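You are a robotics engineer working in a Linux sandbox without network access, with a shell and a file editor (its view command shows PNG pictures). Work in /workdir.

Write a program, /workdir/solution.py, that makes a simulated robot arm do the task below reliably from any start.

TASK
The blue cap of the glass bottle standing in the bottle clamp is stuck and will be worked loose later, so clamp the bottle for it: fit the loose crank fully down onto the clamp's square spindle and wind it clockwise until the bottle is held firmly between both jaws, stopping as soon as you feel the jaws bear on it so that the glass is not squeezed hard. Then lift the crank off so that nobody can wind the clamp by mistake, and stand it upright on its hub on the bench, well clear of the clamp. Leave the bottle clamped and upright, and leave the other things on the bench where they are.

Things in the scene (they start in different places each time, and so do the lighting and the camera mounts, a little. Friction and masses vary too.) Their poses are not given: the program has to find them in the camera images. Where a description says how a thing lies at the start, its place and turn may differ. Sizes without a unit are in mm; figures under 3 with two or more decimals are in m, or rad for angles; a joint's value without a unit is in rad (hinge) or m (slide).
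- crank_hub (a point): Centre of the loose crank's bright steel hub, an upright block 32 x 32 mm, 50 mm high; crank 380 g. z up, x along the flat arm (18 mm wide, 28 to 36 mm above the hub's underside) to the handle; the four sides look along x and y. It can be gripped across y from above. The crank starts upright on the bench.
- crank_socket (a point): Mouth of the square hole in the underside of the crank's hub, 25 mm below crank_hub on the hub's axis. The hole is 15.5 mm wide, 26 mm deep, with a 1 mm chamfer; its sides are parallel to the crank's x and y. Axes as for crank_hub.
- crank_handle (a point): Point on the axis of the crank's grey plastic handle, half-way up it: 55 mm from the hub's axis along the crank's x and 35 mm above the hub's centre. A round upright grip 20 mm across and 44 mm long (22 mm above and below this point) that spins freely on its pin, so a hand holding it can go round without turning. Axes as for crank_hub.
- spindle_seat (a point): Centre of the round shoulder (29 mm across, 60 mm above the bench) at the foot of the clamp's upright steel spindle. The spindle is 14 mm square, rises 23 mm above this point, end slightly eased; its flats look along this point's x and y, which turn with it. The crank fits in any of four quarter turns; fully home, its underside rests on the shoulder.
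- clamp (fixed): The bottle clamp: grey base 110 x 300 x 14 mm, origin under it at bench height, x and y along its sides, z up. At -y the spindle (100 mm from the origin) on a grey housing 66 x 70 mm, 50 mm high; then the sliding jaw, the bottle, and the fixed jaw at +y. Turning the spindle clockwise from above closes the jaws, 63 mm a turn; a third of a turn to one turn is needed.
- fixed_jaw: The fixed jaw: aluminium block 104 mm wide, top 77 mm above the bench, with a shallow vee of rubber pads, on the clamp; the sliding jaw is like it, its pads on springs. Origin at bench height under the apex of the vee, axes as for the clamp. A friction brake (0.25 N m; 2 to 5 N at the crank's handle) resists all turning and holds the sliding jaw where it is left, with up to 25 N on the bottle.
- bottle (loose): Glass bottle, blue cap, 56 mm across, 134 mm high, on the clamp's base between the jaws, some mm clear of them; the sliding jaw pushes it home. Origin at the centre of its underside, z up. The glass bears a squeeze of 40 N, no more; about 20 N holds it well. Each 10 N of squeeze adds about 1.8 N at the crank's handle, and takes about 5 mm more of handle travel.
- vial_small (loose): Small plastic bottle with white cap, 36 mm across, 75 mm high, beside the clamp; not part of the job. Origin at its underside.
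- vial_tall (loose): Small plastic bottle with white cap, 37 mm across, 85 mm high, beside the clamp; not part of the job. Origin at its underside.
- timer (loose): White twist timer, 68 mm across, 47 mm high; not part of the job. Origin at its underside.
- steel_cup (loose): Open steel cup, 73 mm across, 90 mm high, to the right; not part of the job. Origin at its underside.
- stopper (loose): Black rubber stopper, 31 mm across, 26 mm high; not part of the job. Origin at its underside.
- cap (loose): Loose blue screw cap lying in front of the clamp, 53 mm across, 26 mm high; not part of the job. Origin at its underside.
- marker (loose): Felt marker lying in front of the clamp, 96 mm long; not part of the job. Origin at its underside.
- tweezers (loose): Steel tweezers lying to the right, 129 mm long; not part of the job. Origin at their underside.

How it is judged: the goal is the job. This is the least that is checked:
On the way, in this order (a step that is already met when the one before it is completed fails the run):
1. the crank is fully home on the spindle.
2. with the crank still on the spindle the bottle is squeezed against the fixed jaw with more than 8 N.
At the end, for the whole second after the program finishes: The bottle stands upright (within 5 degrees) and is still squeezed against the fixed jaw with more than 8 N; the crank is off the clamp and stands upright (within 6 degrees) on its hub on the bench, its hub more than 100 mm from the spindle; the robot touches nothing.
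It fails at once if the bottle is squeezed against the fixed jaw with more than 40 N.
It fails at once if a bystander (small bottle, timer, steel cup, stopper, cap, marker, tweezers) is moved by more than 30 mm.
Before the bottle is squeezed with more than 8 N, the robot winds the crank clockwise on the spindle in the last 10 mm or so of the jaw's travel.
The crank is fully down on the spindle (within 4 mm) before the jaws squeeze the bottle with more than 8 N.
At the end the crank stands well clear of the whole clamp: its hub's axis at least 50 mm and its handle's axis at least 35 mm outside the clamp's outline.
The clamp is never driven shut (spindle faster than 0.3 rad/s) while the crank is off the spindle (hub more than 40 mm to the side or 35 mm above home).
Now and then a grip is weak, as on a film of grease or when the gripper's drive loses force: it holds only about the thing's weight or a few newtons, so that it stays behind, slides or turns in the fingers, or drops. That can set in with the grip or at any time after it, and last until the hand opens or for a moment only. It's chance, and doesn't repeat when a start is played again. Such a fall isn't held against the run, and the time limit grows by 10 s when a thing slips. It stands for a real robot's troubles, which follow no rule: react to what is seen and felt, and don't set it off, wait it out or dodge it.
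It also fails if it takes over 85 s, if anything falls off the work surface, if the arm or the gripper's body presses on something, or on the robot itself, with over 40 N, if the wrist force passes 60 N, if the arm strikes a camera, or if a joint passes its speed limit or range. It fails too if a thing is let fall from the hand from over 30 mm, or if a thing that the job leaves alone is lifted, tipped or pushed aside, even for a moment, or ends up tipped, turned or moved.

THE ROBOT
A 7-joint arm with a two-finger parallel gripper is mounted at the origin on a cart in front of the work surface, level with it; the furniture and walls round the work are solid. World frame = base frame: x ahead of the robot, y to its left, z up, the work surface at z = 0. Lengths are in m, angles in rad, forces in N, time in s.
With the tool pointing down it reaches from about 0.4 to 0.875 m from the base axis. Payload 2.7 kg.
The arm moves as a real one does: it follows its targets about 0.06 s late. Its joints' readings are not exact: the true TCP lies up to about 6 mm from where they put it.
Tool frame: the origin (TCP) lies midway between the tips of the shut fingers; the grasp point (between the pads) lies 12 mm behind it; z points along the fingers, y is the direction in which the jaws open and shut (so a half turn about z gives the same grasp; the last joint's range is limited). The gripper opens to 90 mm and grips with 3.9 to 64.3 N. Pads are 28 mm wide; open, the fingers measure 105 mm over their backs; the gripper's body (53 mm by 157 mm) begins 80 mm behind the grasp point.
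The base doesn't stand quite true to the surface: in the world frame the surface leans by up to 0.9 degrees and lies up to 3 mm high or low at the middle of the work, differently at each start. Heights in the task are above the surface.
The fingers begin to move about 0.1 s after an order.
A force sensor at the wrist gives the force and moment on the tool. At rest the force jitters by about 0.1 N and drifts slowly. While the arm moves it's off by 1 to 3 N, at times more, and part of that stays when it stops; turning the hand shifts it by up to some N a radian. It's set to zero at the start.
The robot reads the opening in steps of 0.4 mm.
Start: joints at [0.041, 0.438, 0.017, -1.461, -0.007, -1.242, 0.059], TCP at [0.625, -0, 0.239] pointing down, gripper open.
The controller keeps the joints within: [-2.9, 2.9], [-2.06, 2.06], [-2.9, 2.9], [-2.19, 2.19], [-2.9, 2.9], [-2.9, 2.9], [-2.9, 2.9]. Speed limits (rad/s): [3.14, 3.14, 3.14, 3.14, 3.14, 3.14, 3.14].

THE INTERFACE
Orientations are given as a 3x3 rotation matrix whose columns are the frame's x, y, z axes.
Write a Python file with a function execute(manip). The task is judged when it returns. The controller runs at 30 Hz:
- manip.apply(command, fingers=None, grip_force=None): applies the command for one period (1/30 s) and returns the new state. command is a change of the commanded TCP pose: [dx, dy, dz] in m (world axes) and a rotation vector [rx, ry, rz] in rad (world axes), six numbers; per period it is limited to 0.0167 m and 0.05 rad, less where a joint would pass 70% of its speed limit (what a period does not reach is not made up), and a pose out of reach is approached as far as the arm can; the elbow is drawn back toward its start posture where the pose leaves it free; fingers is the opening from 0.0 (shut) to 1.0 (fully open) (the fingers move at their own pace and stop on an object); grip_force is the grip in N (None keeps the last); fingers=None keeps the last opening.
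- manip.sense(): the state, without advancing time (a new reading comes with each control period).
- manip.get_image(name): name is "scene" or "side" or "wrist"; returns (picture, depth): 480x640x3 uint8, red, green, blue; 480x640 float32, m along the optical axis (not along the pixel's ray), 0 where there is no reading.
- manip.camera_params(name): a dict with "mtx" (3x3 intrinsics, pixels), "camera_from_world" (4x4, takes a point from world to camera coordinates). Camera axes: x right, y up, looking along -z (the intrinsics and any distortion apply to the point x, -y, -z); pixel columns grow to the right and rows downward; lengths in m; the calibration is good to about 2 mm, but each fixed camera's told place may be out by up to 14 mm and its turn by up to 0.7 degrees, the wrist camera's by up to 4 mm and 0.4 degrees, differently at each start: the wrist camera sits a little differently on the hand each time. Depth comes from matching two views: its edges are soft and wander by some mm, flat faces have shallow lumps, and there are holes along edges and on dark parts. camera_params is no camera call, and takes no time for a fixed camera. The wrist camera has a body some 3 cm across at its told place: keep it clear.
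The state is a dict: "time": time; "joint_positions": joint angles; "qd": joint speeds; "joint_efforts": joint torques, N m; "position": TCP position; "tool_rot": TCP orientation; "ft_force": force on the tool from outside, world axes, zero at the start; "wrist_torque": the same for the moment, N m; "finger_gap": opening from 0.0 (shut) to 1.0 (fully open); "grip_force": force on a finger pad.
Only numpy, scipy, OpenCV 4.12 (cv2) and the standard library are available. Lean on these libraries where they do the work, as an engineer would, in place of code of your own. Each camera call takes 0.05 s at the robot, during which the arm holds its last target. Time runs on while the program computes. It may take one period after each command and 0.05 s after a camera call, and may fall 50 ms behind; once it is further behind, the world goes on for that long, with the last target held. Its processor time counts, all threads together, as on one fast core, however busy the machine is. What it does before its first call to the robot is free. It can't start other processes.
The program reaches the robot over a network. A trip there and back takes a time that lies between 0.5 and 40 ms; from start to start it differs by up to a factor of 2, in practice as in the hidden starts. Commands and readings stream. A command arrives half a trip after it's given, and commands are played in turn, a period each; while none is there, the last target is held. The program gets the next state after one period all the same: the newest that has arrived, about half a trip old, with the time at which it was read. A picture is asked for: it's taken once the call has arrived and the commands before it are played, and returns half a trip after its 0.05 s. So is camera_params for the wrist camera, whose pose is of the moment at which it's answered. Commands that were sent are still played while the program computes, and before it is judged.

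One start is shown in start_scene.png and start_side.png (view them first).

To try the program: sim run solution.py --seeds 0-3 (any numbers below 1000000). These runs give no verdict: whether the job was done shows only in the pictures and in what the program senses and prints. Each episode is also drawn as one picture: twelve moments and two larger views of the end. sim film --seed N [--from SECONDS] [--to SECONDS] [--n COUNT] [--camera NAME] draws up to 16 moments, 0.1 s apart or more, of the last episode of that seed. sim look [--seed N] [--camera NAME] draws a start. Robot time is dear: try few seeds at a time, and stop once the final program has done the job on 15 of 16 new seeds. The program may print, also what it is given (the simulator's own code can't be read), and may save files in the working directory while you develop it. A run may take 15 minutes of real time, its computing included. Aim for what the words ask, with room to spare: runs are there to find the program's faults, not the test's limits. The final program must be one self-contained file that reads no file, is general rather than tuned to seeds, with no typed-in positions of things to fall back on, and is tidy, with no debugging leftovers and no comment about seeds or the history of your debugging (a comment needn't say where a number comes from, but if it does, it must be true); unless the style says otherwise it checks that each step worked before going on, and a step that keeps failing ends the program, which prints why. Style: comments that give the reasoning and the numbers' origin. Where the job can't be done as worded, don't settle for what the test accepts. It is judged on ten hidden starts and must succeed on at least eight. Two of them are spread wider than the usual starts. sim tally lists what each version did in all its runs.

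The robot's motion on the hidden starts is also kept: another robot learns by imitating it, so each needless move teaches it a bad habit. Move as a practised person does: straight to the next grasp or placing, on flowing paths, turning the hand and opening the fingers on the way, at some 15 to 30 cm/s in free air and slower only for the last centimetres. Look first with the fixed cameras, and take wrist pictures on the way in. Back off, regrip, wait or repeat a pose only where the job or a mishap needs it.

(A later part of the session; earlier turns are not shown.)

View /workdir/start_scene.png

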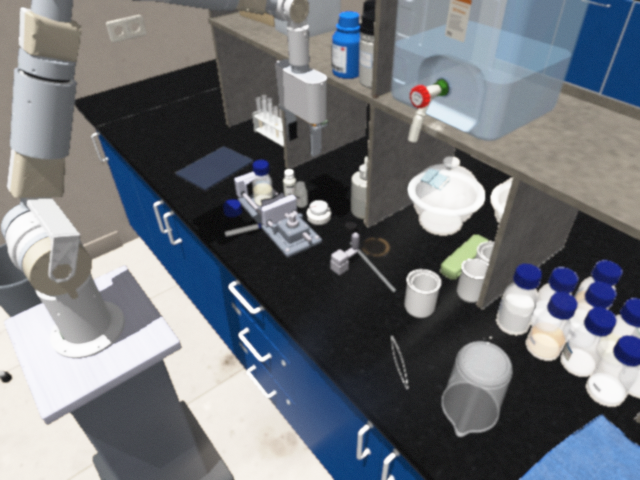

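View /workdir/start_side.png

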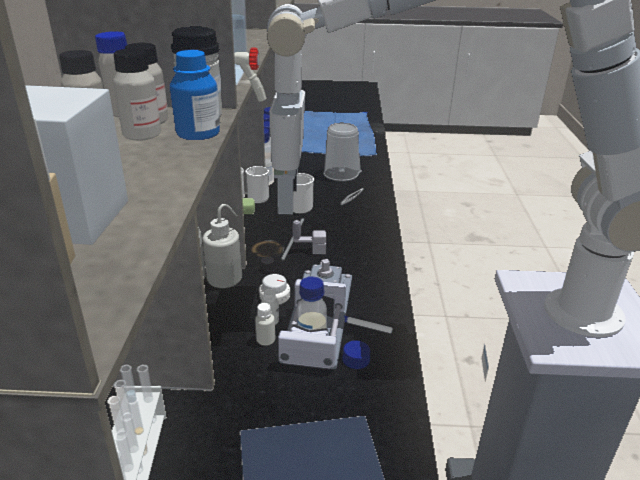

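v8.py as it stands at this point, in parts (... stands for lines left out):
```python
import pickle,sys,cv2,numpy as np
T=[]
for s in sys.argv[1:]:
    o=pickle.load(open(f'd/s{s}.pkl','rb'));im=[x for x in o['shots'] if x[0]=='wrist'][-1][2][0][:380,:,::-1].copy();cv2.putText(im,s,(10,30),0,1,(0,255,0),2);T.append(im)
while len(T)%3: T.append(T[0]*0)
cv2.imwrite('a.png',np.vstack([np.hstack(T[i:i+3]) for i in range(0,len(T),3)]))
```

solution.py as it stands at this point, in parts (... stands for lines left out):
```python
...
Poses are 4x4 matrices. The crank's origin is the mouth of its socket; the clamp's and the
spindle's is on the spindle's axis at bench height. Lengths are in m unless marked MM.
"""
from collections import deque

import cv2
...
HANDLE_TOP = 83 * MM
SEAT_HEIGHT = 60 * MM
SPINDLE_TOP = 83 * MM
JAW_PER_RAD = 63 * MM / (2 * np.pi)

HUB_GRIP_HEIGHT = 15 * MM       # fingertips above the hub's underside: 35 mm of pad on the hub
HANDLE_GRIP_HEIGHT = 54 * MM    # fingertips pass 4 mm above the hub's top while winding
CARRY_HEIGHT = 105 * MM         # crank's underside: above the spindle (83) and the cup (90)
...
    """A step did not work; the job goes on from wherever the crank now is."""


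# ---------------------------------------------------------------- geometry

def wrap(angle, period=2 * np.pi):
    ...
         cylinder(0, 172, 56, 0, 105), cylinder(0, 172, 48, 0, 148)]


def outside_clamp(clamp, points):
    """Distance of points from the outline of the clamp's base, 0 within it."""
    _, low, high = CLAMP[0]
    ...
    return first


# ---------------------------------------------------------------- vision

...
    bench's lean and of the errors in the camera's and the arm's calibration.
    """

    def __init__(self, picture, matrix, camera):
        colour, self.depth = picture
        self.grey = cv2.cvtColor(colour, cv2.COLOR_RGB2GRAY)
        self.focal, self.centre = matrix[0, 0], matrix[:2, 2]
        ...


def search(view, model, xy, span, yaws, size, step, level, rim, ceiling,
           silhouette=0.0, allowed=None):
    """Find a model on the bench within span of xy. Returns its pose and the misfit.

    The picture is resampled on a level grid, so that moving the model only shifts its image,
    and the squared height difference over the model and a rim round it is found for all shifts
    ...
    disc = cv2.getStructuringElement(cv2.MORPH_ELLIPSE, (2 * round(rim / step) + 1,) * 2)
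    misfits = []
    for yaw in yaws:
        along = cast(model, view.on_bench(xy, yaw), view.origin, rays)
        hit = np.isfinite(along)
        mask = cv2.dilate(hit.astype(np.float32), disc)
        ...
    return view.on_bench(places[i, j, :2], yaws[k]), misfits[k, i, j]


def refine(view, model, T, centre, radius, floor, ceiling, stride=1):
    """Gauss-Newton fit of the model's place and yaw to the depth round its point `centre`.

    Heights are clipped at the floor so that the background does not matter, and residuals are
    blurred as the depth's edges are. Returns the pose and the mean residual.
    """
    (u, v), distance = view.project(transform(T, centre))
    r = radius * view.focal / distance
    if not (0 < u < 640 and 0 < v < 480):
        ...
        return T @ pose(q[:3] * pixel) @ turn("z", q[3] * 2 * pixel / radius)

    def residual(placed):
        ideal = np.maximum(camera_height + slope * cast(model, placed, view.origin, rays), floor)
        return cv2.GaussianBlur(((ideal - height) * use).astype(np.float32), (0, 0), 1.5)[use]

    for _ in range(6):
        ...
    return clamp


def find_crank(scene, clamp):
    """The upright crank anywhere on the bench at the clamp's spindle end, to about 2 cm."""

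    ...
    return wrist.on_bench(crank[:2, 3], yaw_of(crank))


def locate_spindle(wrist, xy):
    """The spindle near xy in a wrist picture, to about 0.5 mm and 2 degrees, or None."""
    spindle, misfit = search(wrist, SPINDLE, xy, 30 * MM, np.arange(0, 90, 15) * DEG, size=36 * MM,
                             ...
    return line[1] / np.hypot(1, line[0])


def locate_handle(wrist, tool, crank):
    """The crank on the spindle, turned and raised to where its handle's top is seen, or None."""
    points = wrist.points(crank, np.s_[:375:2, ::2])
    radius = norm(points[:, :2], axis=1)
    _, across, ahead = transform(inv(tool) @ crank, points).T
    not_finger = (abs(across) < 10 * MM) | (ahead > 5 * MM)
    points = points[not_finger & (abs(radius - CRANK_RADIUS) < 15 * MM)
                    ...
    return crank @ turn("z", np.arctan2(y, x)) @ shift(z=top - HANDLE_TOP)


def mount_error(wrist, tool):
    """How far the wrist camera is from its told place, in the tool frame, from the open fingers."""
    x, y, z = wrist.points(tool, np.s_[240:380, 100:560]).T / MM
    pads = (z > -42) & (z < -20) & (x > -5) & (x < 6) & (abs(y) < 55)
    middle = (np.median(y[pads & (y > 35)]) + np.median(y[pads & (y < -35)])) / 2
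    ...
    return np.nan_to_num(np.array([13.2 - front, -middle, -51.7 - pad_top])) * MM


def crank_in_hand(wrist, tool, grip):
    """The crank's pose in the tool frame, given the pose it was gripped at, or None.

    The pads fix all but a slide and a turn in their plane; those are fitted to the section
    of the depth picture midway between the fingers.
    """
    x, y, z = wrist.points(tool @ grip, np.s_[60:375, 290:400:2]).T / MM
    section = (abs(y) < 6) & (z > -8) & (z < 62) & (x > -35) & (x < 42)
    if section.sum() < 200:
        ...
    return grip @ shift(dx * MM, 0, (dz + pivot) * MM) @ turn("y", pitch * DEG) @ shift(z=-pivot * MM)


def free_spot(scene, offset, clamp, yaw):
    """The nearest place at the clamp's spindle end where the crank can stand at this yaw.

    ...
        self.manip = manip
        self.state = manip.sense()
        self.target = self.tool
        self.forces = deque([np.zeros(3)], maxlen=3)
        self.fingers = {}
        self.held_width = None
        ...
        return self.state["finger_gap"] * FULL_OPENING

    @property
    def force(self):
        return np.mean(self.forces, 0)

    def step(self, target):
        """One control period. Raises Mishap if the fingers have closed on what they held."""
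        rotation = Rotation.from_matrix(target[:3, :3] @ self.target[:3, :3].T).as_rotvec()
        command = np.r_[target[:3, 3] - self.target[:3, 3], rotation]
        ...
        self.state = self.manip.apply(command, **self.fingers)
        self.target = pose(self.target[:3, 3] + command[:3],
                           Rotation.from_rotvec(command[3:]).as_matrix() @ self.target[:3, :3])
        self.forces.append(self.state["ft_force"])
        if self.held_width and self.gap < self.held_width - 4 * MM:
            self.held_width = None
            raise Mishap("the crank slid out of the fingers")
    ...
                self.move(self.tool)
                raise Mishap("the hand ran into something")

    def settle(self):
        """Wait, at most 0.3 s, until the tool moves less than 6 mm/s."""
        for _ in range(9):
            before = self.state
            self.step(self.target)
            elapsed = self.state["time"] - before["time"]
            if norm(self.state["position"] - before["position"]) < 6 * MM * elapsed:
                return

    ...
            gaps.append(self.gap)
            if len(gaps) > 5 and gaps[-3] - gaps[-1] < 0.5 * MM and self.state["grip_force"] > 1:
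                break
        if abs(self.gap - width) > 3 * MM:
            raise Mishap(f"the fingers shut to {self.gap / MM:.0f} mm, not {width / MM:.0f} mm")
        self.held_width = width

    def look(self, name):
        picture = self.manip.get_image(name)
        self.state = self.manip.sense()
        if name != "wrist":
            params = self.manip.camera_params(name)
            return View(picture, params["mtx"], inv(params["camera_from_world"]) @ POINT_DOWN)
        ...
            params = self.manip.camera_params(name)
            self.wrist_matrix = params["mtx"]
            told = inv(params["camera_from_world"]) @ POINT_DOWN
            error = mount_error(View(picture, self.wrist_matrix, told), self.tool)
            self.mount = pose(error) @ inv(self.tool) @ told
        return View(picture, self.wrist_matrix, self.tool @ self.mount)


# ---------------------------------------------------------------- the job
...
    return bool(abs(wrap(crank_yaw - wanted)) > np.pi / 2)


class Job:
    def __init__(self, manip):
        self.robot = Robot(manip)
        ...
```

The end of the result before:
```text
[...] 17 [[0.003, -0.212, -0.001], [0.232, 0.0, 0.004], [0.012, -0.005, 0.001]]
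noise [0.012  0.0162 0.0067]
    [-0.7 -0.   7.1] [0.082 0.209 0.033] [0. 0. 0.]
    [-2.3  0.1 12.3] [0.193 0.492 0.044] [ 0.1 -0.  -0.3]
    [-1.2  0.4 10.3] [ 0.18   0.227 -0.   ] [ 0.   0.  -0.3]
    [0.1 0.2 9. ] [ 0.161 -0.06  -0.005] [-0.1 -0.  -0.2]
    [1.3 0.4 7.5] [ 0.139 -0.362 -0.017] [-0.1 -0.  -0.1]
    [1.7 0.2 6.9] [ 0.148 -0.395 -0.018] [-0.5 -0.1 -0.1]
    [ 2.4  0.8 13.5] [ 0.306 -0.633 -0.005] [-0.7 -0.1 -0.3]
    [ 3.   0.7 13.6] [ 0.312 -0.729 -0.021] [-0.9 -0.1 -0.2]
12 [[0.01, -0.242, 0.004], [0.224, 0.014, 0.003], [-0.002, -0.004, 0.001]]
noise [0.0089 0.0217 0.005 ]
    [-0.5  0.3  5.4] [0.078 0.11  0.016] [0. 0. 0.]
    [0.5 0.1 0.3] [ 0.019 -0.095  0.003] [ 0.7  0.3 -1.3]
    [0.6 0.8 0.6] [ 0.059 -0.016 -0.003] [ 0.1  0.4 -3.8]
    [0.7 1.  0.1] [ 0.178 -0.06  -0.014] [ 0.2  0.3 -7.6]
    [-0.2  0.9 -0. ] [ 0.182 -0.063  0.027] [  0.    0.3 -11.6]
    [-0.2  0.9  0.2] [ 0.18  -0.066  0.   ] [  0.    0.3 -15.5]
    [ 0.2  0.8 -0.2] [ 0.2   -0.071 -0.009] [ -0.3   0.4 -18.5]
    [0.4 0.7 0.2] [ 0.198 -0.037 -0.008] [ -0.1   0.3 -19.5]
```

```bash
cd /workdir; python3 - <<'E'
s=open('solution.py').read()
def rep(a,b):
    global s
    assert s.count(a)>=1,a
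    s=s.replace(a,b)
def between(a,b,new):
    global s
    i=s.index(a);j=s.index(b,i);s=s[:i]+new+s[j:]

rep("from collections import deque","from collections import deque, namedtuple")
rep('''def outside_clamp(''','''Grip = namedtuple("Grip", "tool width")
Rest = namedtuple("Rest", "pose grips righting")


def grip_at(point, back, across, width):
    """A grip in the crank's frame (mm): pad centre, direction to the wrist, closing direction."""
    z = -np.array(back) / norm(back)
    axes = np.c_[np.cross(across, z), across, z]
    return Grip(pose((np.array(point) + 12 * z) * MM, axes), width * MM)


def on_its_side(up):
    """Across its length (hub's back to handle) the crank is 81 mm wide, within the hand's 90."""
    return Rest(shift(z=16 * MM) @ turn("x", up * 90 * DEG),
                [grip_at((0, 4 * up, 25), (0, up, 0), (0, 0, 1), 50),
                 grip_at((24.5, 4 * up, 31), (0, up, 0), (1, 0, 0), 81)],
                grip_at((24.5, 7 * up, 38), (0, up, 1), (1, 0, 0), 81))


# The ways the crank can lie on the bench after a fall: its pose there, the grips from straight
# above, and the slanting grip with which it can be turned upright (None if the first will do).
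UPRIGHT = Rest(np.eye(4), [], None)
TOPPLED = [on_its_side(1), on_its_side(-1),
           Rest(shift(z=16 * MM) @ turn("y", -90 * DEG),                      # on its back
                [grip_at((4, 0, 25), (1, 0, 0), (0, 1, 0), 32)],
                grip_at((8, 0, 33), (1, 0, 1), (0, 1, 0), 32)),
           Rest(shift(z=8 * MM) @ turn("y", 30 * DEG),                        # on the arm's end
                [grip_at((0, 0, 32), (-1, 0, np.sqrt(3)), (0, 1, 0), 32)], None)]


def outside_clamp(''')
rep('''           silhouette=0.0, allowed=None):
    """Find a model on the bench within span of xy. Returns its pose and the misfit.
''','''           silhouette=0.0, allowed=None, rest=UPRIGHT):
    """Find a model on the bench within span of xy. Returns its place and the misfit.
''')
rep("cast(model, view.on_bench(xy, yaw), view.origin, rays)","cast(model, view.on_bench(xy, yaw) @ rest.pose, view.origin, rays)")
rep("floor, ceiling, stride=1):","floor, ceiling, stride=1, rest=UPRIGHT):")
rep("view.project(transform(T, centre))","view.project(transform(T @ rest.pose, centre))")
rep('''        ideal = np.maximum(camera_height + slope * cast(model, placed, view.origin, rays), floor)
''','''        along = cast(model, placed @ rest.pose, view.origin, rays)
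        ideal = np.maximum(camera_height + slope * along, floor)
''')
between("def find_crank","def locate_spindle",'''def find_crank(scene, clamp, rest=UPRIGHT):
    """The crank's place on the bench at the clamp's spindle end, to about 2 cm, and the misfit."""

    def allowed(points):
        # The vials and the timer, which is about the crank's size, stand along the far side.
        x, y, _ = np.moveaxis(transform(inv(clamp), points), -1, 0)
        return (outside_clamp(clamp, points) > 4 * MM) & ((x < 0) | (y < -20 * MM))

    return search(scene, CRANK, (0.55, -0.27), (0.19, 0.30), np.arange(0, 360, 15) * DEG,
                  size=0.12, step=5 * MM, level=35 * MM, rim=15 * MM, ceiling=0.2,
                  silhouette=0.3, allowed=allowed, rest=rest)


def locate_crank(wrist, xy, span, clamp, rests=(UPRIGHT,)):
    """The crank near xy in a wrist picture: its place, to about 1 mm, and how it rests, or None."""

    def find(rest, near, within, step):
        return *search(wrist, CRANK, near, within, np.arange(0, 360, 12) * DEG, size=0.12,
                       step=step, level=40 * MM, rim=8 * MM, ceiling=0.1, rest=rest,
                       allowed=lambda points: outside_clamp(clamp, points) > 0), rest

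    if span > 50 * MM:
        # Far from xy the crank is seen from another side, so each find is searched again.
        finds = [find(rest, find(rest, xy, span, 5 * MM)[0][:2, 3], 25 * MM, 3 * MM) for rest in rests]
    else:
        finds = [find(rest, xy, span, 3 * MM) for rest in rests]
    place, misfit, rest = min(finds, key=lambda found: found[1])
    place, error = refine(wrist, CRANK, place, (25 * MM, 0, 40 * MM), radius=55 * MM,
                          floor=18 * MM, ceiling=92 * MM, stride=2, rest=rest)
    print("crank", [round(float(f[1]), 3) for f in finds], error)
    if misfit > 0.23 or error > 2.5 * MM:
        return None
    return wrist.on_bench(place[:2, 3], yaw_of(place)), rest


''')
between("def free_spot","# ------------------------------------------------------",'''def free_spot(scene, offset, clamp, yaw, room=35 * MM, ignore=None):
    """The nearest place at the clamp's spindle end where the crank can stand at this yaw.

    offset takes the scene camera's positions to the arm's; room is what the hand needs round
    the hub; ignore is a point round which the crank itself lies.
    """
    step = 4 * MM
    grid = scene.grid(clamp[:2, 3] - offset + (0, -0.25), (70, 70), step, 0.0)
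    points, height, valid, grey = scene.sample(grid)
    # Thin steel things show only by their brightness, the black stopper only by its height.
    taken = (grey > np.median(grey) + 30) | (valid & (abs(height) > 12 * MM))
    if ignore is not None:
        points[~valid] = grid[~valid]
        taken &= norm(points[..., :2] + offset - ignore[:2], axis=-1) > 75 * MM
    taken = cv2.morphologyEx(taken.astype(np.uint8), cv2.MORPH_OPEN, np.ones((1, 2)))
    free = cv2.distanceTransform(np.pad(1 - taken, 1), cv2.DIST_L2, 5)[1:-1, 1:-1] * step
    arm = CRANK_RADIUS * np.array([np.cos(yaw), np.sin(yaw), 0])
    free_at_handle = np.roll(free, -np.round(arm[:2] / step).astype(int), (0, 1))
    margin = np.minimum(free - room, free_at_handle - room + 25 * MM)
    hubs = grid + (*offset, 0)
    # "Well clear" is taken as 40 mm more than the 50 and 35 mm that are asked for. Beyond
    # 0.62 m the wrist camera would come near the shelving.
    usable = ((outside_clamp(clamp, hubs) > 55 * MM + room) & (margin > 5 * MM)
              & (outside_clamp(clamp, hubs + arm) > 40 * MM + room)
              & (transform(inv(clamp), hubs)[..., 1] < -60 * MM)
              & (norm(hubs[..., :2], axis=-1) > 0.45) & (hubs[..., 0] < 0.62))
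    if not usable.any():
        raise Failure("there is no free place for the crank on the bench")
    cost = norm(hubs - clamp[:3, 3], axis=-1) - 8 * np.minimum(margin, 25 * MM)
    return hubs[usable][cost[usable].argmin(), :2]


''')
rep("self.forces = deque([np.zeros(3)], maxlen=3)","self.wrenches = deque([np.zeros(6)], maxlen=3)")
rep('''    def force(self):
        return np.mean(self.forces, 0)''','''    def wrench(self):
        """Force and moment at the wrist, averaged over 0.1 s."""
        return np.mean(self.wrenches, 0)

    @property
    def force(self):
        return self.wrench[:3]''')
rep('self.forces.append(self.state["ft_force"])','self.wrenches.append(np.r_[self.state["ft_force"], self.state["wrist_torque"]])')
rep('''Raises Mishap if the fingers have closed on what they held."""''','''Raises Mishap if the fingers have lost what they held."""''')
rep("self.gap < self.held_width - 4 * MM","abs(self.gap - self.held_width) > 4 * MM")
rep('''    def settle(self):''','''    def touch_down(self, goal):
        """Lower what is held until it is felt to land, which should be at the goal.

        It may have slid down in the fingers, so even the first part is slow enough (6 cm/s) for
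        an early landing to stay within the wrist's limit.
        """
        start, free = self.target, self.force
        drop = max(start[2, 3] - goal[2, 3], 10 * MM)
        rotation = Rotation.from_matrix(goal[:3, :3] @ start[:3, :3].T).as_rotvec()
        done, speed = 0.0, 0.0
        while done < drop + 8 * MM and self.state["ft_force"][2] - free[2] < 4:
            # A crank that has turned in the fingers is levelled on the way, at up to 0.8 rad/s.
            top_speed = min(0.06, 0.8 * 0.8 * drop / (norm(rotation) + 1e-6))
            speed = min(speed + 0.5 * DT, top_speed if done < drop - 5 * MM else 0.02)
            done += speed * DT
            u = min(done / (0.8 * drop), 1)
            self.step(pose((*(start[:2, 3] + u * (goal[:2, 3] - start[:2, 3])), start[2, 3] - done),
                           Rotation.from_rotvec(u * rotation).as_matrix() @ start[:3, :3]))
        print("placed", round((drop - done) / MM, 1))

    def settle(self):''')
rep("if abs(self.gap - width) > 3 * MM:","if abs(self.gap - width) > 3.5 * MM:")
rep('''        self.held_width = width
''','''        self.held_width = self.gap
''')
rep('''        picture = self.manip.get_image(name)
        self.state = self.manip.sense()
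''','''        before = self.state
        picture = self.manip.get_image(name)
        self.state = self.manip.sense()
''')
rep('''        return View(picture, self.wrist_matrix, self.tool @ self.mount)
''','''        # The picture was taken about 35 ms before the newest reading, and the arm still creeps.
        share = 0.035 / max(self.state["time"] - before["time"], 0.035)
        tool = pose(share * (before["position"] - self.state["position"])) @ self.tool
        return View(picture, self.wrist_matrix, tool @ self.mount, tool)
''')
rep('''    def __init__(self, picture, matrix, camera):
''','''    def __init__(self, picture, matrix, camera, tool=None):
        self.tool = tool
''')
rep("mount_error(View(picture, self.wrist_matrix, told), self.tool)","mount_error(View(picture, self.wrist_matrix, told, self.tool))")
rep("def mount_error(wrist, tool)","def mount_error(wrist)");rep("wrist.points(tool, np.s_[240","wrist.points(wrist.tool, np.s_[240")
rep("def crank_in_hand(wrist, tool, grip)","def crank_in_hand(wrist, grip)");rep("wrist.points(tool @ grip","wrist.points(wrist.tool @ grip")
rep("def locate_handle(wrist, tool, crank)","def locate_handle(wrist, crank)");rep("transform(inv(tool) @ crank, points)","transform(inv(wrist.tool) @ crank, points)")
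rep("HUB_GRIP_HEIGHT = 15",'''BRAKE = 0.25 / CRANK_RADIUS     # N at the handle

SENSOR_TO_TIPS = 0.225          # lever that best explained moment from force with the hub pressed
HUB_GRIP_HEIGHT = 15''')
rep("(2 * np.pi)\n\nBRAKE","(2 * np.pi)\nBRAKE")
s=s[:s.index("class Job:")]+'''class Job:
    """What is known of the scene, and the steps of the job."""

    def __init__(self, manip):
        self.robot = Robot(manip)
        self.clamp = None           # its y runs from the spindle to the bottle
        self.spindle = None         # its x and y look along the flats
        self.crank = None           # where it stands when it is not carried
        self.held = None            # the crank in the tool frame while its hub is gripped
        self.flipped = False
        self.jaw = None             # spindle's axis to the sliding jaw's back
        self.scene_offset = None    # from the scene camera's positions to the arm's
        self.cramped = False
        self.seen_close = False     # the crank has just been located from above
        self.on_spindle = False
        self.clamped = False

    def run(self):
        self.survey()
        for attempt in range(TRIES):
            try:
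                if attempt:
                    self.recover()
                if not self.clamped:
                    if not self.on_spindle:
                        self.pick_from_bench()
                        self.fit()
                    self.wind()
                self.put_away()
                return
            except Mishap as mishap:
                print(f"{self.robot.state['time']:.1f} s: {mishap}")
        raise Failure(f"{TRIES} tries have failed")

    def survey(self):
        """Find the clamp and the crank before moving."""
        scene, wrist = self.robot.look("scene"), self.robot.look("wrist")
        rough = find_clamp(scene)
        crank, misfit = find_crank(scene, rough)
        if misfit > 0.5:
            raise Failure("the crank is not to be seen")
        yaws = yaw_of(rough) + np.arange(-8, 9, 2) * DEG
        self.clamp, _ = search(wrist, CLAMP, rough[:2, 3], 35 * MM, yaws, size=0.28, step=5 * MM,
                               level=40 * MM, rim=10 * MM, ceiling=0.16)
        self.spindle = locate_spindle(wrist, self.clamp[:2, 3])
        if self.spindle is not None:
            self.clamp = wrist.on_bench(self.spindle[:2, 3], yaw_of(self.clamp))
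        self.scene_offset = self.clamp[:2, 3] - rough[:2, 3]
        self.crank = wrist.on_bench(crank[:2, 3] + self.scene_offset / 2, yaw_of(crank))
        # While winding, the wrist camera's body sweeps out to 55 + 70 + 15 mm from the spindle.
        # Where the shelving stands nearly that close, the camera is kept turned to the side.
        x, y, z = wrist.points(pose(self.clamp[:3, 3]), np.s_[:200:4, ::4]).T
        self.cramped = ((z > 0.17) & (np.hypot(x, y) < 0.155)).sum() > 10

    # ---- fitting the crank

    def pick_from_bench(self):
        """Grip the hub of the crank on the bench, looking at it on the way down."""
        robot = self.robot
        if not self.seen_close:
            robot.open(FULL_OPENING)
            hover = hand_on(self.crank, should_flip(yaw_of(self.crank), 0), z=HOVER_HEIGHT)
            robot.move(hover, via=[(*hover[:2, 3], max(hover[2, 3], robot.target[2, 3] - 50 * MM))])
            self.see_crank_standing()
        self.seen_close = False
        self.flipped = should_flip(yaw_of(self.crank), yaw_of(robot.target))
        robot.open(54 * MM)
        self.come_down(hand_on(self.crank, self.flipped))
        self.grip_hub()

    def see_crank_standing(self):
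        found = locate_crank(self.robot.look("wrist"), self.crank[:2, 3], 45 * MM, self.clamp)
        if found is None:
            raise Mishap("the crank does not stand where it should")
        self.crank, self.seen_close = found[0], True

    def come_down(self, goal):
        """Move the open hand onto a grip along its own axis, in line before the last 6 cm."""
        start, entry = self.robot.target, goal @ shift(z=-0.095)
        near = (norm((start - goal)[:2, 3]) < 30 * MM
                and Rotation.from_matrix(start[:3, :3].T @ goal[:3, :3]).magnitude() < 25 * DEG)
        if near:
            self.robot.move(goal, via=[entry[:3, 3]] * 2, speed=0.25, turn_during=(0, 0.6))
        else:
            self.robot.move(entry, via=[entry[:3, 3] + 40 * MM * Z], end_speed=0.05)
            self.robot.move(goal, speed=0.2, start_speed=0.05)

    def grip_hub(self):
        self.robot.grip(HUB_WIDTH, 60)
        self.held = inv(self.robot.target) @ self.crank

    def look_at_held(self):
        """Take a wrist picture and update where the crank is in the hand, if that can be seen."""
        wrist = self.robot.look("wrist")
        held = crank_in_hand(wrist, self.held)
        if held is not None:
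            self.held = held
        return wrist, held is not None

    def fit(self):
        """Carry the crank to the spindle and lower it home."""
        for _ in range(3):
            self.aim()
            if self.lower():
                self.on_spindle, self.held = True, None
                self.robot.release(44 * MM)
                return
            print(f"{self.robot.state['time']:.1f} s: the socket did not go home")
        raise Mishap("the crank does not go onto the spindle")

    def aim(self):
        """Bring the crank up beside the spindle and measure both in one picture.

        The errors of the arm and the camera are then the same for both, and cancel.
        """
        robot = self.robot
        # Of the four quarter turns, the nearest one that keeps the sliding jaw in the picture.
        yaw = 90 * DEG if self.cramped else np.clip(yaw_of(robot.target), -5 * DEG, 25 * DEG)
        if self.spindle is not None:
            yaw += wrap(yaw_of(self.spindle) - yaw, np.pi / 2)
        above = (self.clamp @ shift(z=CARRY_HEIGHT + self.held[2, 3])
                 @ turn("z", yaw - yaw_of(self.clamp)) @ POINT_DOWN)
        here = robot.target[:3, 3]
        # The camera sees past the hub 28 mm ahead of it and past the handle 44 mm to the side.
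        side = np.copysign(15 if self.flipped else 44, (here - above[:3, 3]) @ above[:3, 1])
        look = above @ shift(-28 * MM, side * MM)
        corner = (*here[:2], look[2, 3] + 10 * MM)
        robot.move(look, via=[corner] * 2, turn_during=(0.25, 1))
        robot.settle()
        wrist, seen = self.look_at_held()
        if not seen or -self.held[2, 2] < np.cos(20 * DEG) or self.held[2, 3] > 36 * MM:
            raise Mishap("the crank has slid too far in the fingers")
        spindle = locate_spindle(wrist, self.clamp[:2, 3])
        if spindle is None:
            raise Mishap("the spindle is not to be made out")
        self.spindle = spindle
        self.clamp = spindle @ turn("z", yaw_of(self.clamp) - yaw_of(spindle))
        self.jaw = locate_jaw(wrist, self.clamp)

    def lower(self):
        """Lower the socket over the spindle. True if the hub ends on the shoulder."""
        robot = self.robot
        quarters = round((yaw_of(robot.target @ self.held) - yaw_of(self.spindle)) / (np.pi / 2))
        axis = self.spindle @ turn("z", quarters * np.pi / 2)
        height = SPINDLE_TOP + 17 * MM
        goal = axis @ shift(z=height) @ inv(self.held)
        robot.move(goal, via=[goal[:3, 3] + 5 * MM * Z], speed=0.15, end_speed=0.025)
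        free, lever = robot.wrench, SENSOR_TO_TIPS + self.held[2, 3]
        # Going down, and more so when it presses, the arm creeps away from its base.
        inwards = -0.4 * MM * (axis[:3, 3] @ axis[:3, :2]) / norm(axis[:2, 3])
        trim, give, rock, blocked = np.zeros(2), inwards.copy(), 0.0, 0.0
        for _ in range(round(7 / DT)):
            socket = transform(inv(axis), (robot.tool @ self.held)[:3, 3])
            force, moment = (robot.wrench - free).reshape(2, 3) @ axis[:3, :3]
            push, clearance = force[2], socket[2] - SPINDLE_TOP
            firm = socket[2] < SEAT_HEIGHT + 2 * MM and push > 4
            if firm or socket[2] < SEAT_HEIGHT - 3 * MM or blocked > 2.5:
                break
            if clearance < -3.5 * MM:
                # In the socket: slide down, yielding to the spindle's flats.
                blocked += DT * (push > 6)
                speed = 40 * MM if socket[2] > SEAT_HEIGHT + 6 * MM else 12 * MM
                give += 0.8 * MM * DT * force[:2]
                rock *= 0.85
            elif blocked or push > 3:
                # Caught on the spindle's end. The moment tells which rim rests on it, and the
                # spindle lies that way. If that has not helped after 0.7 s, rock the yaw too.
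                blocked += DT
                speed = 12 * MM
                if push > 3:
                    contact = np.array([-moment[1], moment[0]]) - lever * force[:2]
                    contact = contact / push - self.held[:3, :2].T @ self.held[:3, 3] * 0
                    give += 6 * MM * DT * contact / max(norm(contact), 6 * MM)
                give = np.clip(give + 0.6 * MM * DT * force[:2], -5 * MM, 5 * MM)
                late = max(blocked - 0.7, 0)
                rock = 9 * DEG * min(2 * late, 1) * np.sin(4 * late)
            else:
                # Joint friction leaves the arm 1 to 3 mm off after each change of direction.
                # That dies away while it keeps moving, faster with a proportional correction
                # (an integral one hunts), so it slows but does not stop while off the axis.
                error = socket[:2] - inwards
                trim = 0.6 * trim - 0.35 * np.clip(error, -2 * MM, 2 * MM)
                off_axis = clearance < 7 * MM and norm(error) > 0.7 * MM
                speed = 8 * MM if off_axis else 18 * MM if clearance < 3 * MM else 28 * MM
                if clearance > 8 * MM:
                    free = 0.7 * free + 0.3 * robot.wrench
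            # It presses with about 8 N.
            height -= DT * (speed * min(1 - push / 8, 1) if push < 8 else (8 - push) * MM)
            robot.step(axis @ shift(*(trim + give), height) @ turn("z", rock) @ inv(self.held))
        print("home", (socket / MM).round(1), (give / MM).round(1), round(push, 1), round(blocked, 2), robot.state["time"])
        if not firm:
            # The crank may have slid in the fingers, so that the hand's height says nothing.
            if not self.look_at_held()[1]:
                return False
            socket = transform(inv(axis), (robot.tool @ self.held)[:3, 3])
        self.crank = axis @ shift(z=SEAT_HEIGHT)
        return socket[2] < SEAT_HEIGHT + 2.5 * MM and norm(socket[:2]) < 6 * MM

    # ---- winding

    def reach(self, x, z, width):
        """Bring the open fingers to the hub or the handle of the crank on the spindle."""
        robot = self.robot
        self.flipped = should_flip(yaw_of(self.crank), yaw_of(robot.target))
        goal = hand_on(self.crank, self.flipped, x, z)
        _, across, height = transform(inv(self.crank), robot.target[:3, 3])
        robot.open(width)
        if abs(across) < 10 * MM and abs(wrap(yaw_of(goal) - yaw_of(robot.target))) < 20 * DEG:
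            # The fingers straddle hub, arm and handle alike, and can slide from one to the other.
            via = transform(self.crank, (10 * MM, 0, max(height, HANDLE_GRIP_HEIGHT)))
            robot.move(goal, via=[via], speed=0.2, turn_during=(0, 0.6))
            return
        over = HANDLE_TOP + 15 * MM
        if height < HANDLE_TOP:
            robot.move(shift(z=over - height) @ robot.target)
        robot.move(hand_on(self.crank, self.flipped, x, over), end_speed=0.03)
        robot.move(goal, speed=0.2, start_speed=0.03)

    def wind(self):
        """Wind by the handle until the jaws are felt to bear on the bottle."""
        robot = self.robot
        self.reach(CRANK_RADIUS, HANDLE_GRIP_HEIGHT, 44 * MM)
        seen = locate_handle(robot.look("wrist"), self.crank)
        if seen is None or abs(seen[2, 3] - self.crank[2, 3]) > 3.5 * MM:
            raise Mishap("the crank is not seen fully home")
        free = robot.force
        robot.grip(HANDLE_WIDTH, 35)
        self.turn_handle(free)
        robot.release(46 * MM)
        # The handle may have slid in the pads, so the crank's turn is taken from a picture.
        seen = locate_handle(robot.look("wrist"), self.crank)
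        if seen is None:
            raise Mishap("the handle is no longer between the fingers")
        self.note_turn(self.crank @ turn("z", yaw_of(seen) - yaw_of(self.crank)))
        print("jaw sum", self.jaw)
        if self.jaw is not None and self.jaw < JAW_SHUT - 3 * MM:
            raise Mishap("the crank went stiff before the jaws had shut")
        self.clamped = True

    def turn_handle(self, free):
        """Take the handle round clockwise until the force along its way has risen by 3 N.

        At 1.8 N per 10 N that is 17 N of squeeze; the arm's lag adds about 1.5 mm, or 3 N more.
        """
        robot = self.robot
        start, hand = self.crank, robot.target
        # While it winds fast, the hand turns to be in line with the crank at the expected end,
        # where a pad then pushes the handle squarely. Speed and turning disturb the force
        # reading, so both are over 35 mm before that end.
        if self.jaw is None:
            expected, limit = 0.0, 450 * DEG
        else:
            expected = max(JAW_SHUT - self.jaw, 0) / JAW_PER_RAD
            limit = expected + 20 * DEG
        fast = max(expected - 35 * MM / CRANK_RADIUS, 1e-3)
        end_yaw = yaw_of(start) - expected
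        end_yaw = wrap(end_yaw + np.pi * should_flip(end_yaw, yaw_of(hand)))
        swing = 0.0 if self.cramped else np.clip(end_yaw - yaw_of(hand), -0.6 * fast, 0.6 * fast)
        angle, speed, outward, upward, rise = 0.0, 0.0, 0.0, 0.0, 0.0
        travel, pushes = [], []
        while rise < 3.0:
            if angle > limit:
                raise Mishap("the jaws were not felt to bear on the bottle")
            ahead = max(fast - angle, 0) * CRANK_RADIUS
            wanted = min(np.sqrt(0.022 ** 2 + 2 * 0.15 * ahead), 0.1)
            speed = np.clip(0.015 if rise > 1.5 else wanted, speed - 1.0 * DT, speed + 0.25 * DT)
            angle += speed * DT / CRANK_RADIUS
            u = min(angle / fast, 1)
            turned = start @ turn("z", swing * u * u * (3 - 2 * u)) @ inv(start) @ hand
            handle = (CRANK_RADIUS + outward, 0, HANDLE_GRIP_HEIGHT + upward)
            robot.step(pose(transform(start @ turn("z", -angle), handle), turned[:3, :3]))
            x, y, _ = transform(inv(start), robot.state["position"])
            actual = angle + wrap(-np.arctan2(y, x) - angle)
            self.note_turn(start @ turn("z", -actual))
            radial, push, vertical = (robot.force - free) @ self.crank[:3, :3]
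            # Yield across the way, keeping 1.5 N downwards to hold the crank on its seat.
            outward = np.clip(outward + 0.9 * MM * DT * radial, -15 * MM, 15 * MM)
            upward = np.clip(upward + 0.6 * MM * DT * (vertical - 1.5), -3 * MM, 3 * MM)
            travel.append(actual * CRANK_RADIUS)
            pushes.append(push)
            rise = push - brake_force(np.array(travel), np.array(pushes))
        print("wound", np.round([expected / DEG, actual / DEG, push, push - rise, swing / DEG, outward / MM, upward / MM], 1), "jaw", self.jaw)

    def note_turn(self, crank):
        """Move the crank on the spindle to a new pose, and the jaw with it."""
        if self.jaw is not None:
            self.jaw += wrap(yaw_of(self.crank) - yaw_of(crank)) * JAW_PER_RAD
        self.crank = crank

    # ---- standing the crank aside

    def put_away(self):
        """Leave the crank standing well clear of the clamp."""
        robot = self.robot
        if self.on_spindle:
            # Winding leaves the crank at the clockwise end of the socket's 13 degrees of play;
            # gripping it near the middle of that neither tightens nor loosens the clamp.
            self.note_turn(self.crank @ turn("z", 5 * DEG))
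            self.reach(0, HUB_GRIP_HEIGHT, 52 * MM)
            spot = self.choose_spot(yaw_of(self.crank))
            self.grip_hub()
            robot.move(hand_on(self.crank @ shift(z=27 * MM), self.flipped), speed=0.08, end_speed=0.08)
            self.on_spindle = False
            self.stand(spot, start_speed=0.08)
        elif not self.is_well_clear():
            spot = self.choose_spot(yaw_of(self.crank), ignore=self.crank[:3, 3])
            self.pick_from_bench()
            self.stand(spot)
        if not self.is_well_clear():
            raise Mishap("the crank stands too near the clamp")

    def choose_spot(self, yaw, **needs):
        return free_spot(self.robot.look("scene"), self.scene_offset, self.clamp, yaw, **needs)

    def is_well_clear(self):
        axes = transform(self.crank, [(0, 0, 0), (CRANK_RADIUS, 0, 0)])
        hub, handle = outside_clamp(self.clamp, axes)
        return hub > 70 * MM and handle > 55 * MM

    def on_bench(self, xy, yaw):
        """A place on the bench, whose plane is known from the clamp."""
        x, y, _ = transform(inv(self.clamp), (*xy, self.clamp[2, 3]))
        return self.clamp @ shift(x, y) @ turn("z", yaw - yaw_of(self.clamp))

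    def carry(self, goal, start_speed=0.0):
        """Up, over and down, with the crank above everything that stands near."""
        top = self.clamp[2, 3] + CARRY_HEIGHT + 25 * MM
        self.robot.move(goal, via=[(*self.robot.target[:2, 3], top)] * 2 + [(*goal[:2, 3], top)] * 2,
                        start_speed=start_speed, turn_during=(0.15, 0.9))

    def stand(self, spot, start_speed=0.0):
        """Carry the crank by its hub to the spot, stand it there, and see that it stands."""
        robot = self.robot
        yaw = yaw_of(robot.target) + np.pi * self.flipped
        self.carry(self.on_bench(spot, yaw) @ shift(z=32 * MM) @ inv(self.held), start_speed)
        self.crank = self.look_at_held()[0].on_bench(spot, yaw)
        robot.touch_down(self.crank @ inv(self.held))
        self.held = None
        robot.release(60 * MM)
        robot.move(hand_on(self.crank, self.flipped, z=HOVER_HEIGHT),
                   via=[robot.target[:3, 3] + 60 * MM * Z])
        self.see_crank_standing()

    # ---- after a mishap

    def recover(self):
        """Free the hand and get the crank either home on the spindle or upright on the bench."""
        robot = self.robot
        if robot.held_width and not self.on_spindle:
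            if self.held is None:
                raise Failure("there is no room to turn the crank upright")
            self.stand(self.choose_spot(yaw_of(robot.target) + np.pi * self.flipped))
            return
        self.held, self.seen_close = None, False
        robot.release(max(robot.gap, 70 * MM))
        near_spindle = norm((robot.target - self.clamp)[:2, 3]) < 80 * MM
        wrist = self.look_down_on((self.clamp if near_spindle else robot.target)[:2, 3])
        seat = self.clamp @ shift(z=SEAT_HEIGHT)
        seen = locate_handle(wrist, seat) if near_spindle else None
        self.on_spindle = seen is not None
        if self.on_spindle:
            home = abs(seen[2, 3] - seat[2, 3]) < 3.5 * MM
            self.note_turn(seat @ turn("z", yaw_of(seen) - yaw_of(seat)) if home else seen)
            if not home:
                self.put_away()
            return
        rests = [UPRIGHT, *TOPPLED]
        found = locate_crank(wrist, wrist.tool[:2, 3], 0.2, self.clamp, rests)
        if found is None:
            scene = robot.look("scene")
            clamp = shift(*-self.scene_offset) @ self.clamp
            place, _ = min((find_crank(scene, clamp, rest) for rest in rests), key=lambda f: f[1])
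            xy = place[:2, 3] + self.scene_offset
            wrist = self.look_down_on(xy)
            found = locate_crank(wrist, xy, 0.1, self.clamp, rests)
        if found is None:
            raise Failure("the crank has fallen where it cannot be found or gripped")
        if found[1] is UPRIGHT:
            self.crank, self.seen_close = found[0], True
        else:
            self.turn_upright(wrist, *found)

    def look_down_on(self, xy):
        """A wrist picture from high enough to show some 15 cm round a point."""
        robot = self.robot
        hand = turn("z", np.clip(yaw_of(robot.target), -90 * DEG, 90 * DEG)) @ POINT_DOWN
        # At this height the camera is level with the shelf, and has to stay in front of it.
        lookout = shift(min(xy[0], 0.58), xy[1], 0.19) @ hand @ shift(x=-20 * MM)
        clear = transform(robot.target, (0, 0, -max(0.19 - robot.target[2, 3], 0)))
        robot.open(FULL_OPENING if robot.target[2, 3] > 0.1 else robot.gap)
        robot.move(lookout, via=[clear] * 2, turn_during=(0.4, 1))
        robot.settle()
        return robot.look("wrist")

    def turn_upright(self, wrist, place, rest):
        """Stand a toppled crank on its hub.

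        The hand cannot lie flat on the bench, so it grips leaning 45 degrees one way and lets go
        leaning 45 degrees the other. For that the crank is first laid down in the open with the
        fingers closing along x, so that the hand leans along the bench and not into the shelving.
        """
        robot = self.robot
        crank = place @ rest.pose
        points = wrist.points(np.eye(4))
        points = points[points[:, 2] - wrist.bench(points[:, 0], points[:, 1]) > 8 * MM]

        def in_the_way(grip):
            x, y, z = transform(inv(crank @ grip.tool), points).T
            gap = abs(y) - grip.width / 2
            return ((abs(x) < 17 * MM) & (gap > 5 * MM) & (gap < 20 * MM) & (z > -0.1)).sum()

        def either_way(grip, placed, yaw):
            """The grip or its half turn, whichever points the camera nearer to the yaw."""
            flip = abs(wrap(yaw_of(placed @ grip.tool) - yaw)) > np.pi / 2
            return grip.tool @ turn("z", np.pi * flip)

        def take(placed, tool, width):
            robot.open(min(width + 16 * MM, FULL_OPENING))
            self.come_down(placed @ tool)
            robot.grip(width, 60)

        grip = min(rest.grips, key=in_the_way)
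        last = rest.righting or grip
        tool = either_way(grip, crank, -20 * DEG)
        # The yaw at which the last grip has the camera towards -y, away from the clamp.
        yaw = -90 * DEG - yaw_of(rest.pose @ last.tool)
        if abs(wrap(yaw_of(turn("z", yaw) @ rest.pose @ tool) + 45 * DEG)) > np.pi / 2:
            yaw += np.pi
        spot = self.choose_spot(yaw, room=60 * MM, ignore=transform(crank, (24 * MM, 0, 40 * MM)))
        place = self.on_bench(spot, yaw)
        take(crank, tool, grip.width)
        if rest.righting:
            self.carry(shift(z=20 * MM) @ place @ rest.pose @ tool)
            robot.touch_down(place @ rest.pose @ tool)
            robot.release(min(grip.width + 16 * MM, FULL_OPENING))
            robot.move(shift(z=HOVER_HEIGHT) @ robot.target)
            robot.settle()
            found = locate_crank(robot.look("wrist"), spot, 30 * MM, self.clamp, [rest])
            if found is None:
                raise Mishap("the crank does not lie where it was laid")
            place = found[0]
            tool = either_way(last, place @ rest.pose, -90 * DEG)
            take(place @ rest.pose, tool, last.width)
        self.carry(shift(z=20 * MM) @ place @ inv(inv(tool)))
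        robot.touch_down(place @ tool)
        robot.release(min(last.width + 16 * MM, FULL_OPENING))
        self.crank = place
        clear = transform(robot.target, (0, 0, -0.12))
        robot.move(hand_on(place, should_flip(yaw_of(place), 0), z=HOVER_HEIGHT + 10 * MM),
                   via=[clear] * 2, turn_during=(0.35, 1))
        self.see_crank_standing()


def execute(manip):
    try:
        Job(manip).run()
    except Failure as failure:
        print("Stopped:", failure)
'''
rep("inv(inv(tool))","tool")
rep('''                    contact = contact / push - self.held[:3, :2].T @ self.held[:3, 3] * 0
''','''                    contact = contact / push + inv(self.held)[:2, 3]
''')
rep('''class Job:''','''def brake_force(travel, pushes):
    """The brake's share of the force at the handle, from the winding so far.

    The reading drifts by 1 N round the circle, so it is what was felt 10 to 35 mm back; the
    first 12 mm, the socket's play, do not count. A reading far below the rest is the handle
    sliding in the pads, and is not believed.
    """
    earlier = (travel > 12 * MM) & (travel < travel[-1] - 10 * MM)
    recent = earlier & (travel > travel[-1] - 35 * MM)
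    if recent.sum() < 3:
        return BRAKE
    level = max(np.median(pushes[recent]), np.median(pushes[earlier]) - 0.8)
    return np.clip(level, BRAKE - 1.6, BRAKE + 1.6)


class Job:''')
open('solution.py','w').write(s)
E
cat > t8.py <<'E'
from solution import *
import pickle,time
for s in (15,16,18,19,20,21,22,6):
    o=pickle.load(open(f'd/s{s}.pkl','rb'));sh=[x for x in o['shots'] if x[1]=='recover'][-1];st=sh[3];tool=pose(st['position'],st['tool_rot']);v=View(sh[2],o['par']['wrist']['mtx'],tool@o['mount'],tool)
    t=time.time();f=locate_crank(v,tool[:2,3],.2,o['job']['clamp'],[UPRIGHT,*TOPPLED]);print(s,f and (f[0][:2,3].round(3),round(yaw_of(f[0])/DEG)),round(time.time()-t,2))
L=o['log'];print([(round(l[2]['finger_gap']*90),round(l[2]['grip_force'])) for l in L if 3.9<l[2]['time']<4.9])
E
python3 t8.py
```

```text
crank [0.268, 0.267, 0.07, 0.264, 0.212] 0.00038878742
15 (array([ 0.458, -0.277]), 158) 0.41
crank [0.264, 0.221, 0.104, 0.309, 0.152] 0.00077791605
16 (array([ 0.509, -0.185]), 13) 0.41
crank [0.239, 0.214, 0.074, 0.269, 0.204] 0.0002914325
18 (array([ 0.497, -0.179]), -3) 0.42
crank [0.208, 0.103, 0.296, 0.283, 0.151] 0.0005750025
19 (array([ 0.599, -0.083]), 32) 0.37
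crank [0.281, 0.056, 0.278, 0.297, 0.279] 0.0003170459
20 (array([ 0.477, -0.293]), -50) 0.37
crank [0.274, 0.112, 0.235, 0.285, 0.267] 0.00038268213
21 (array([ 0.529, -0.182]), -177) 0.38
crank [0.217, 0.223, 0.061, 0.273, 0.183] 0.00044571422
22 (array([ 0.466, -0.091]), -81) 0.39
crank [0.103, 0.17, 0.3, 0.279, 0.288] 0.00047168822
6 (array([ 0.536, -0.447]), 88) 0.38
[(51, 0), (47, 0), (44, 0), (40, 0), (36, 0), (32, 4), (32, 60), (32, 60), (32, 60), (32, 60), (32, 60), (32, 34), (32, 12), (32, 8), (32, 8), (32, 8), (32, 7), (32, 7), (32, 7), (32, 7), (32, 7), (32, 7), (32, 7), (24, 0), (16, 0), (8, 0), (4, 0), (4, 0), (7, 0)]
```

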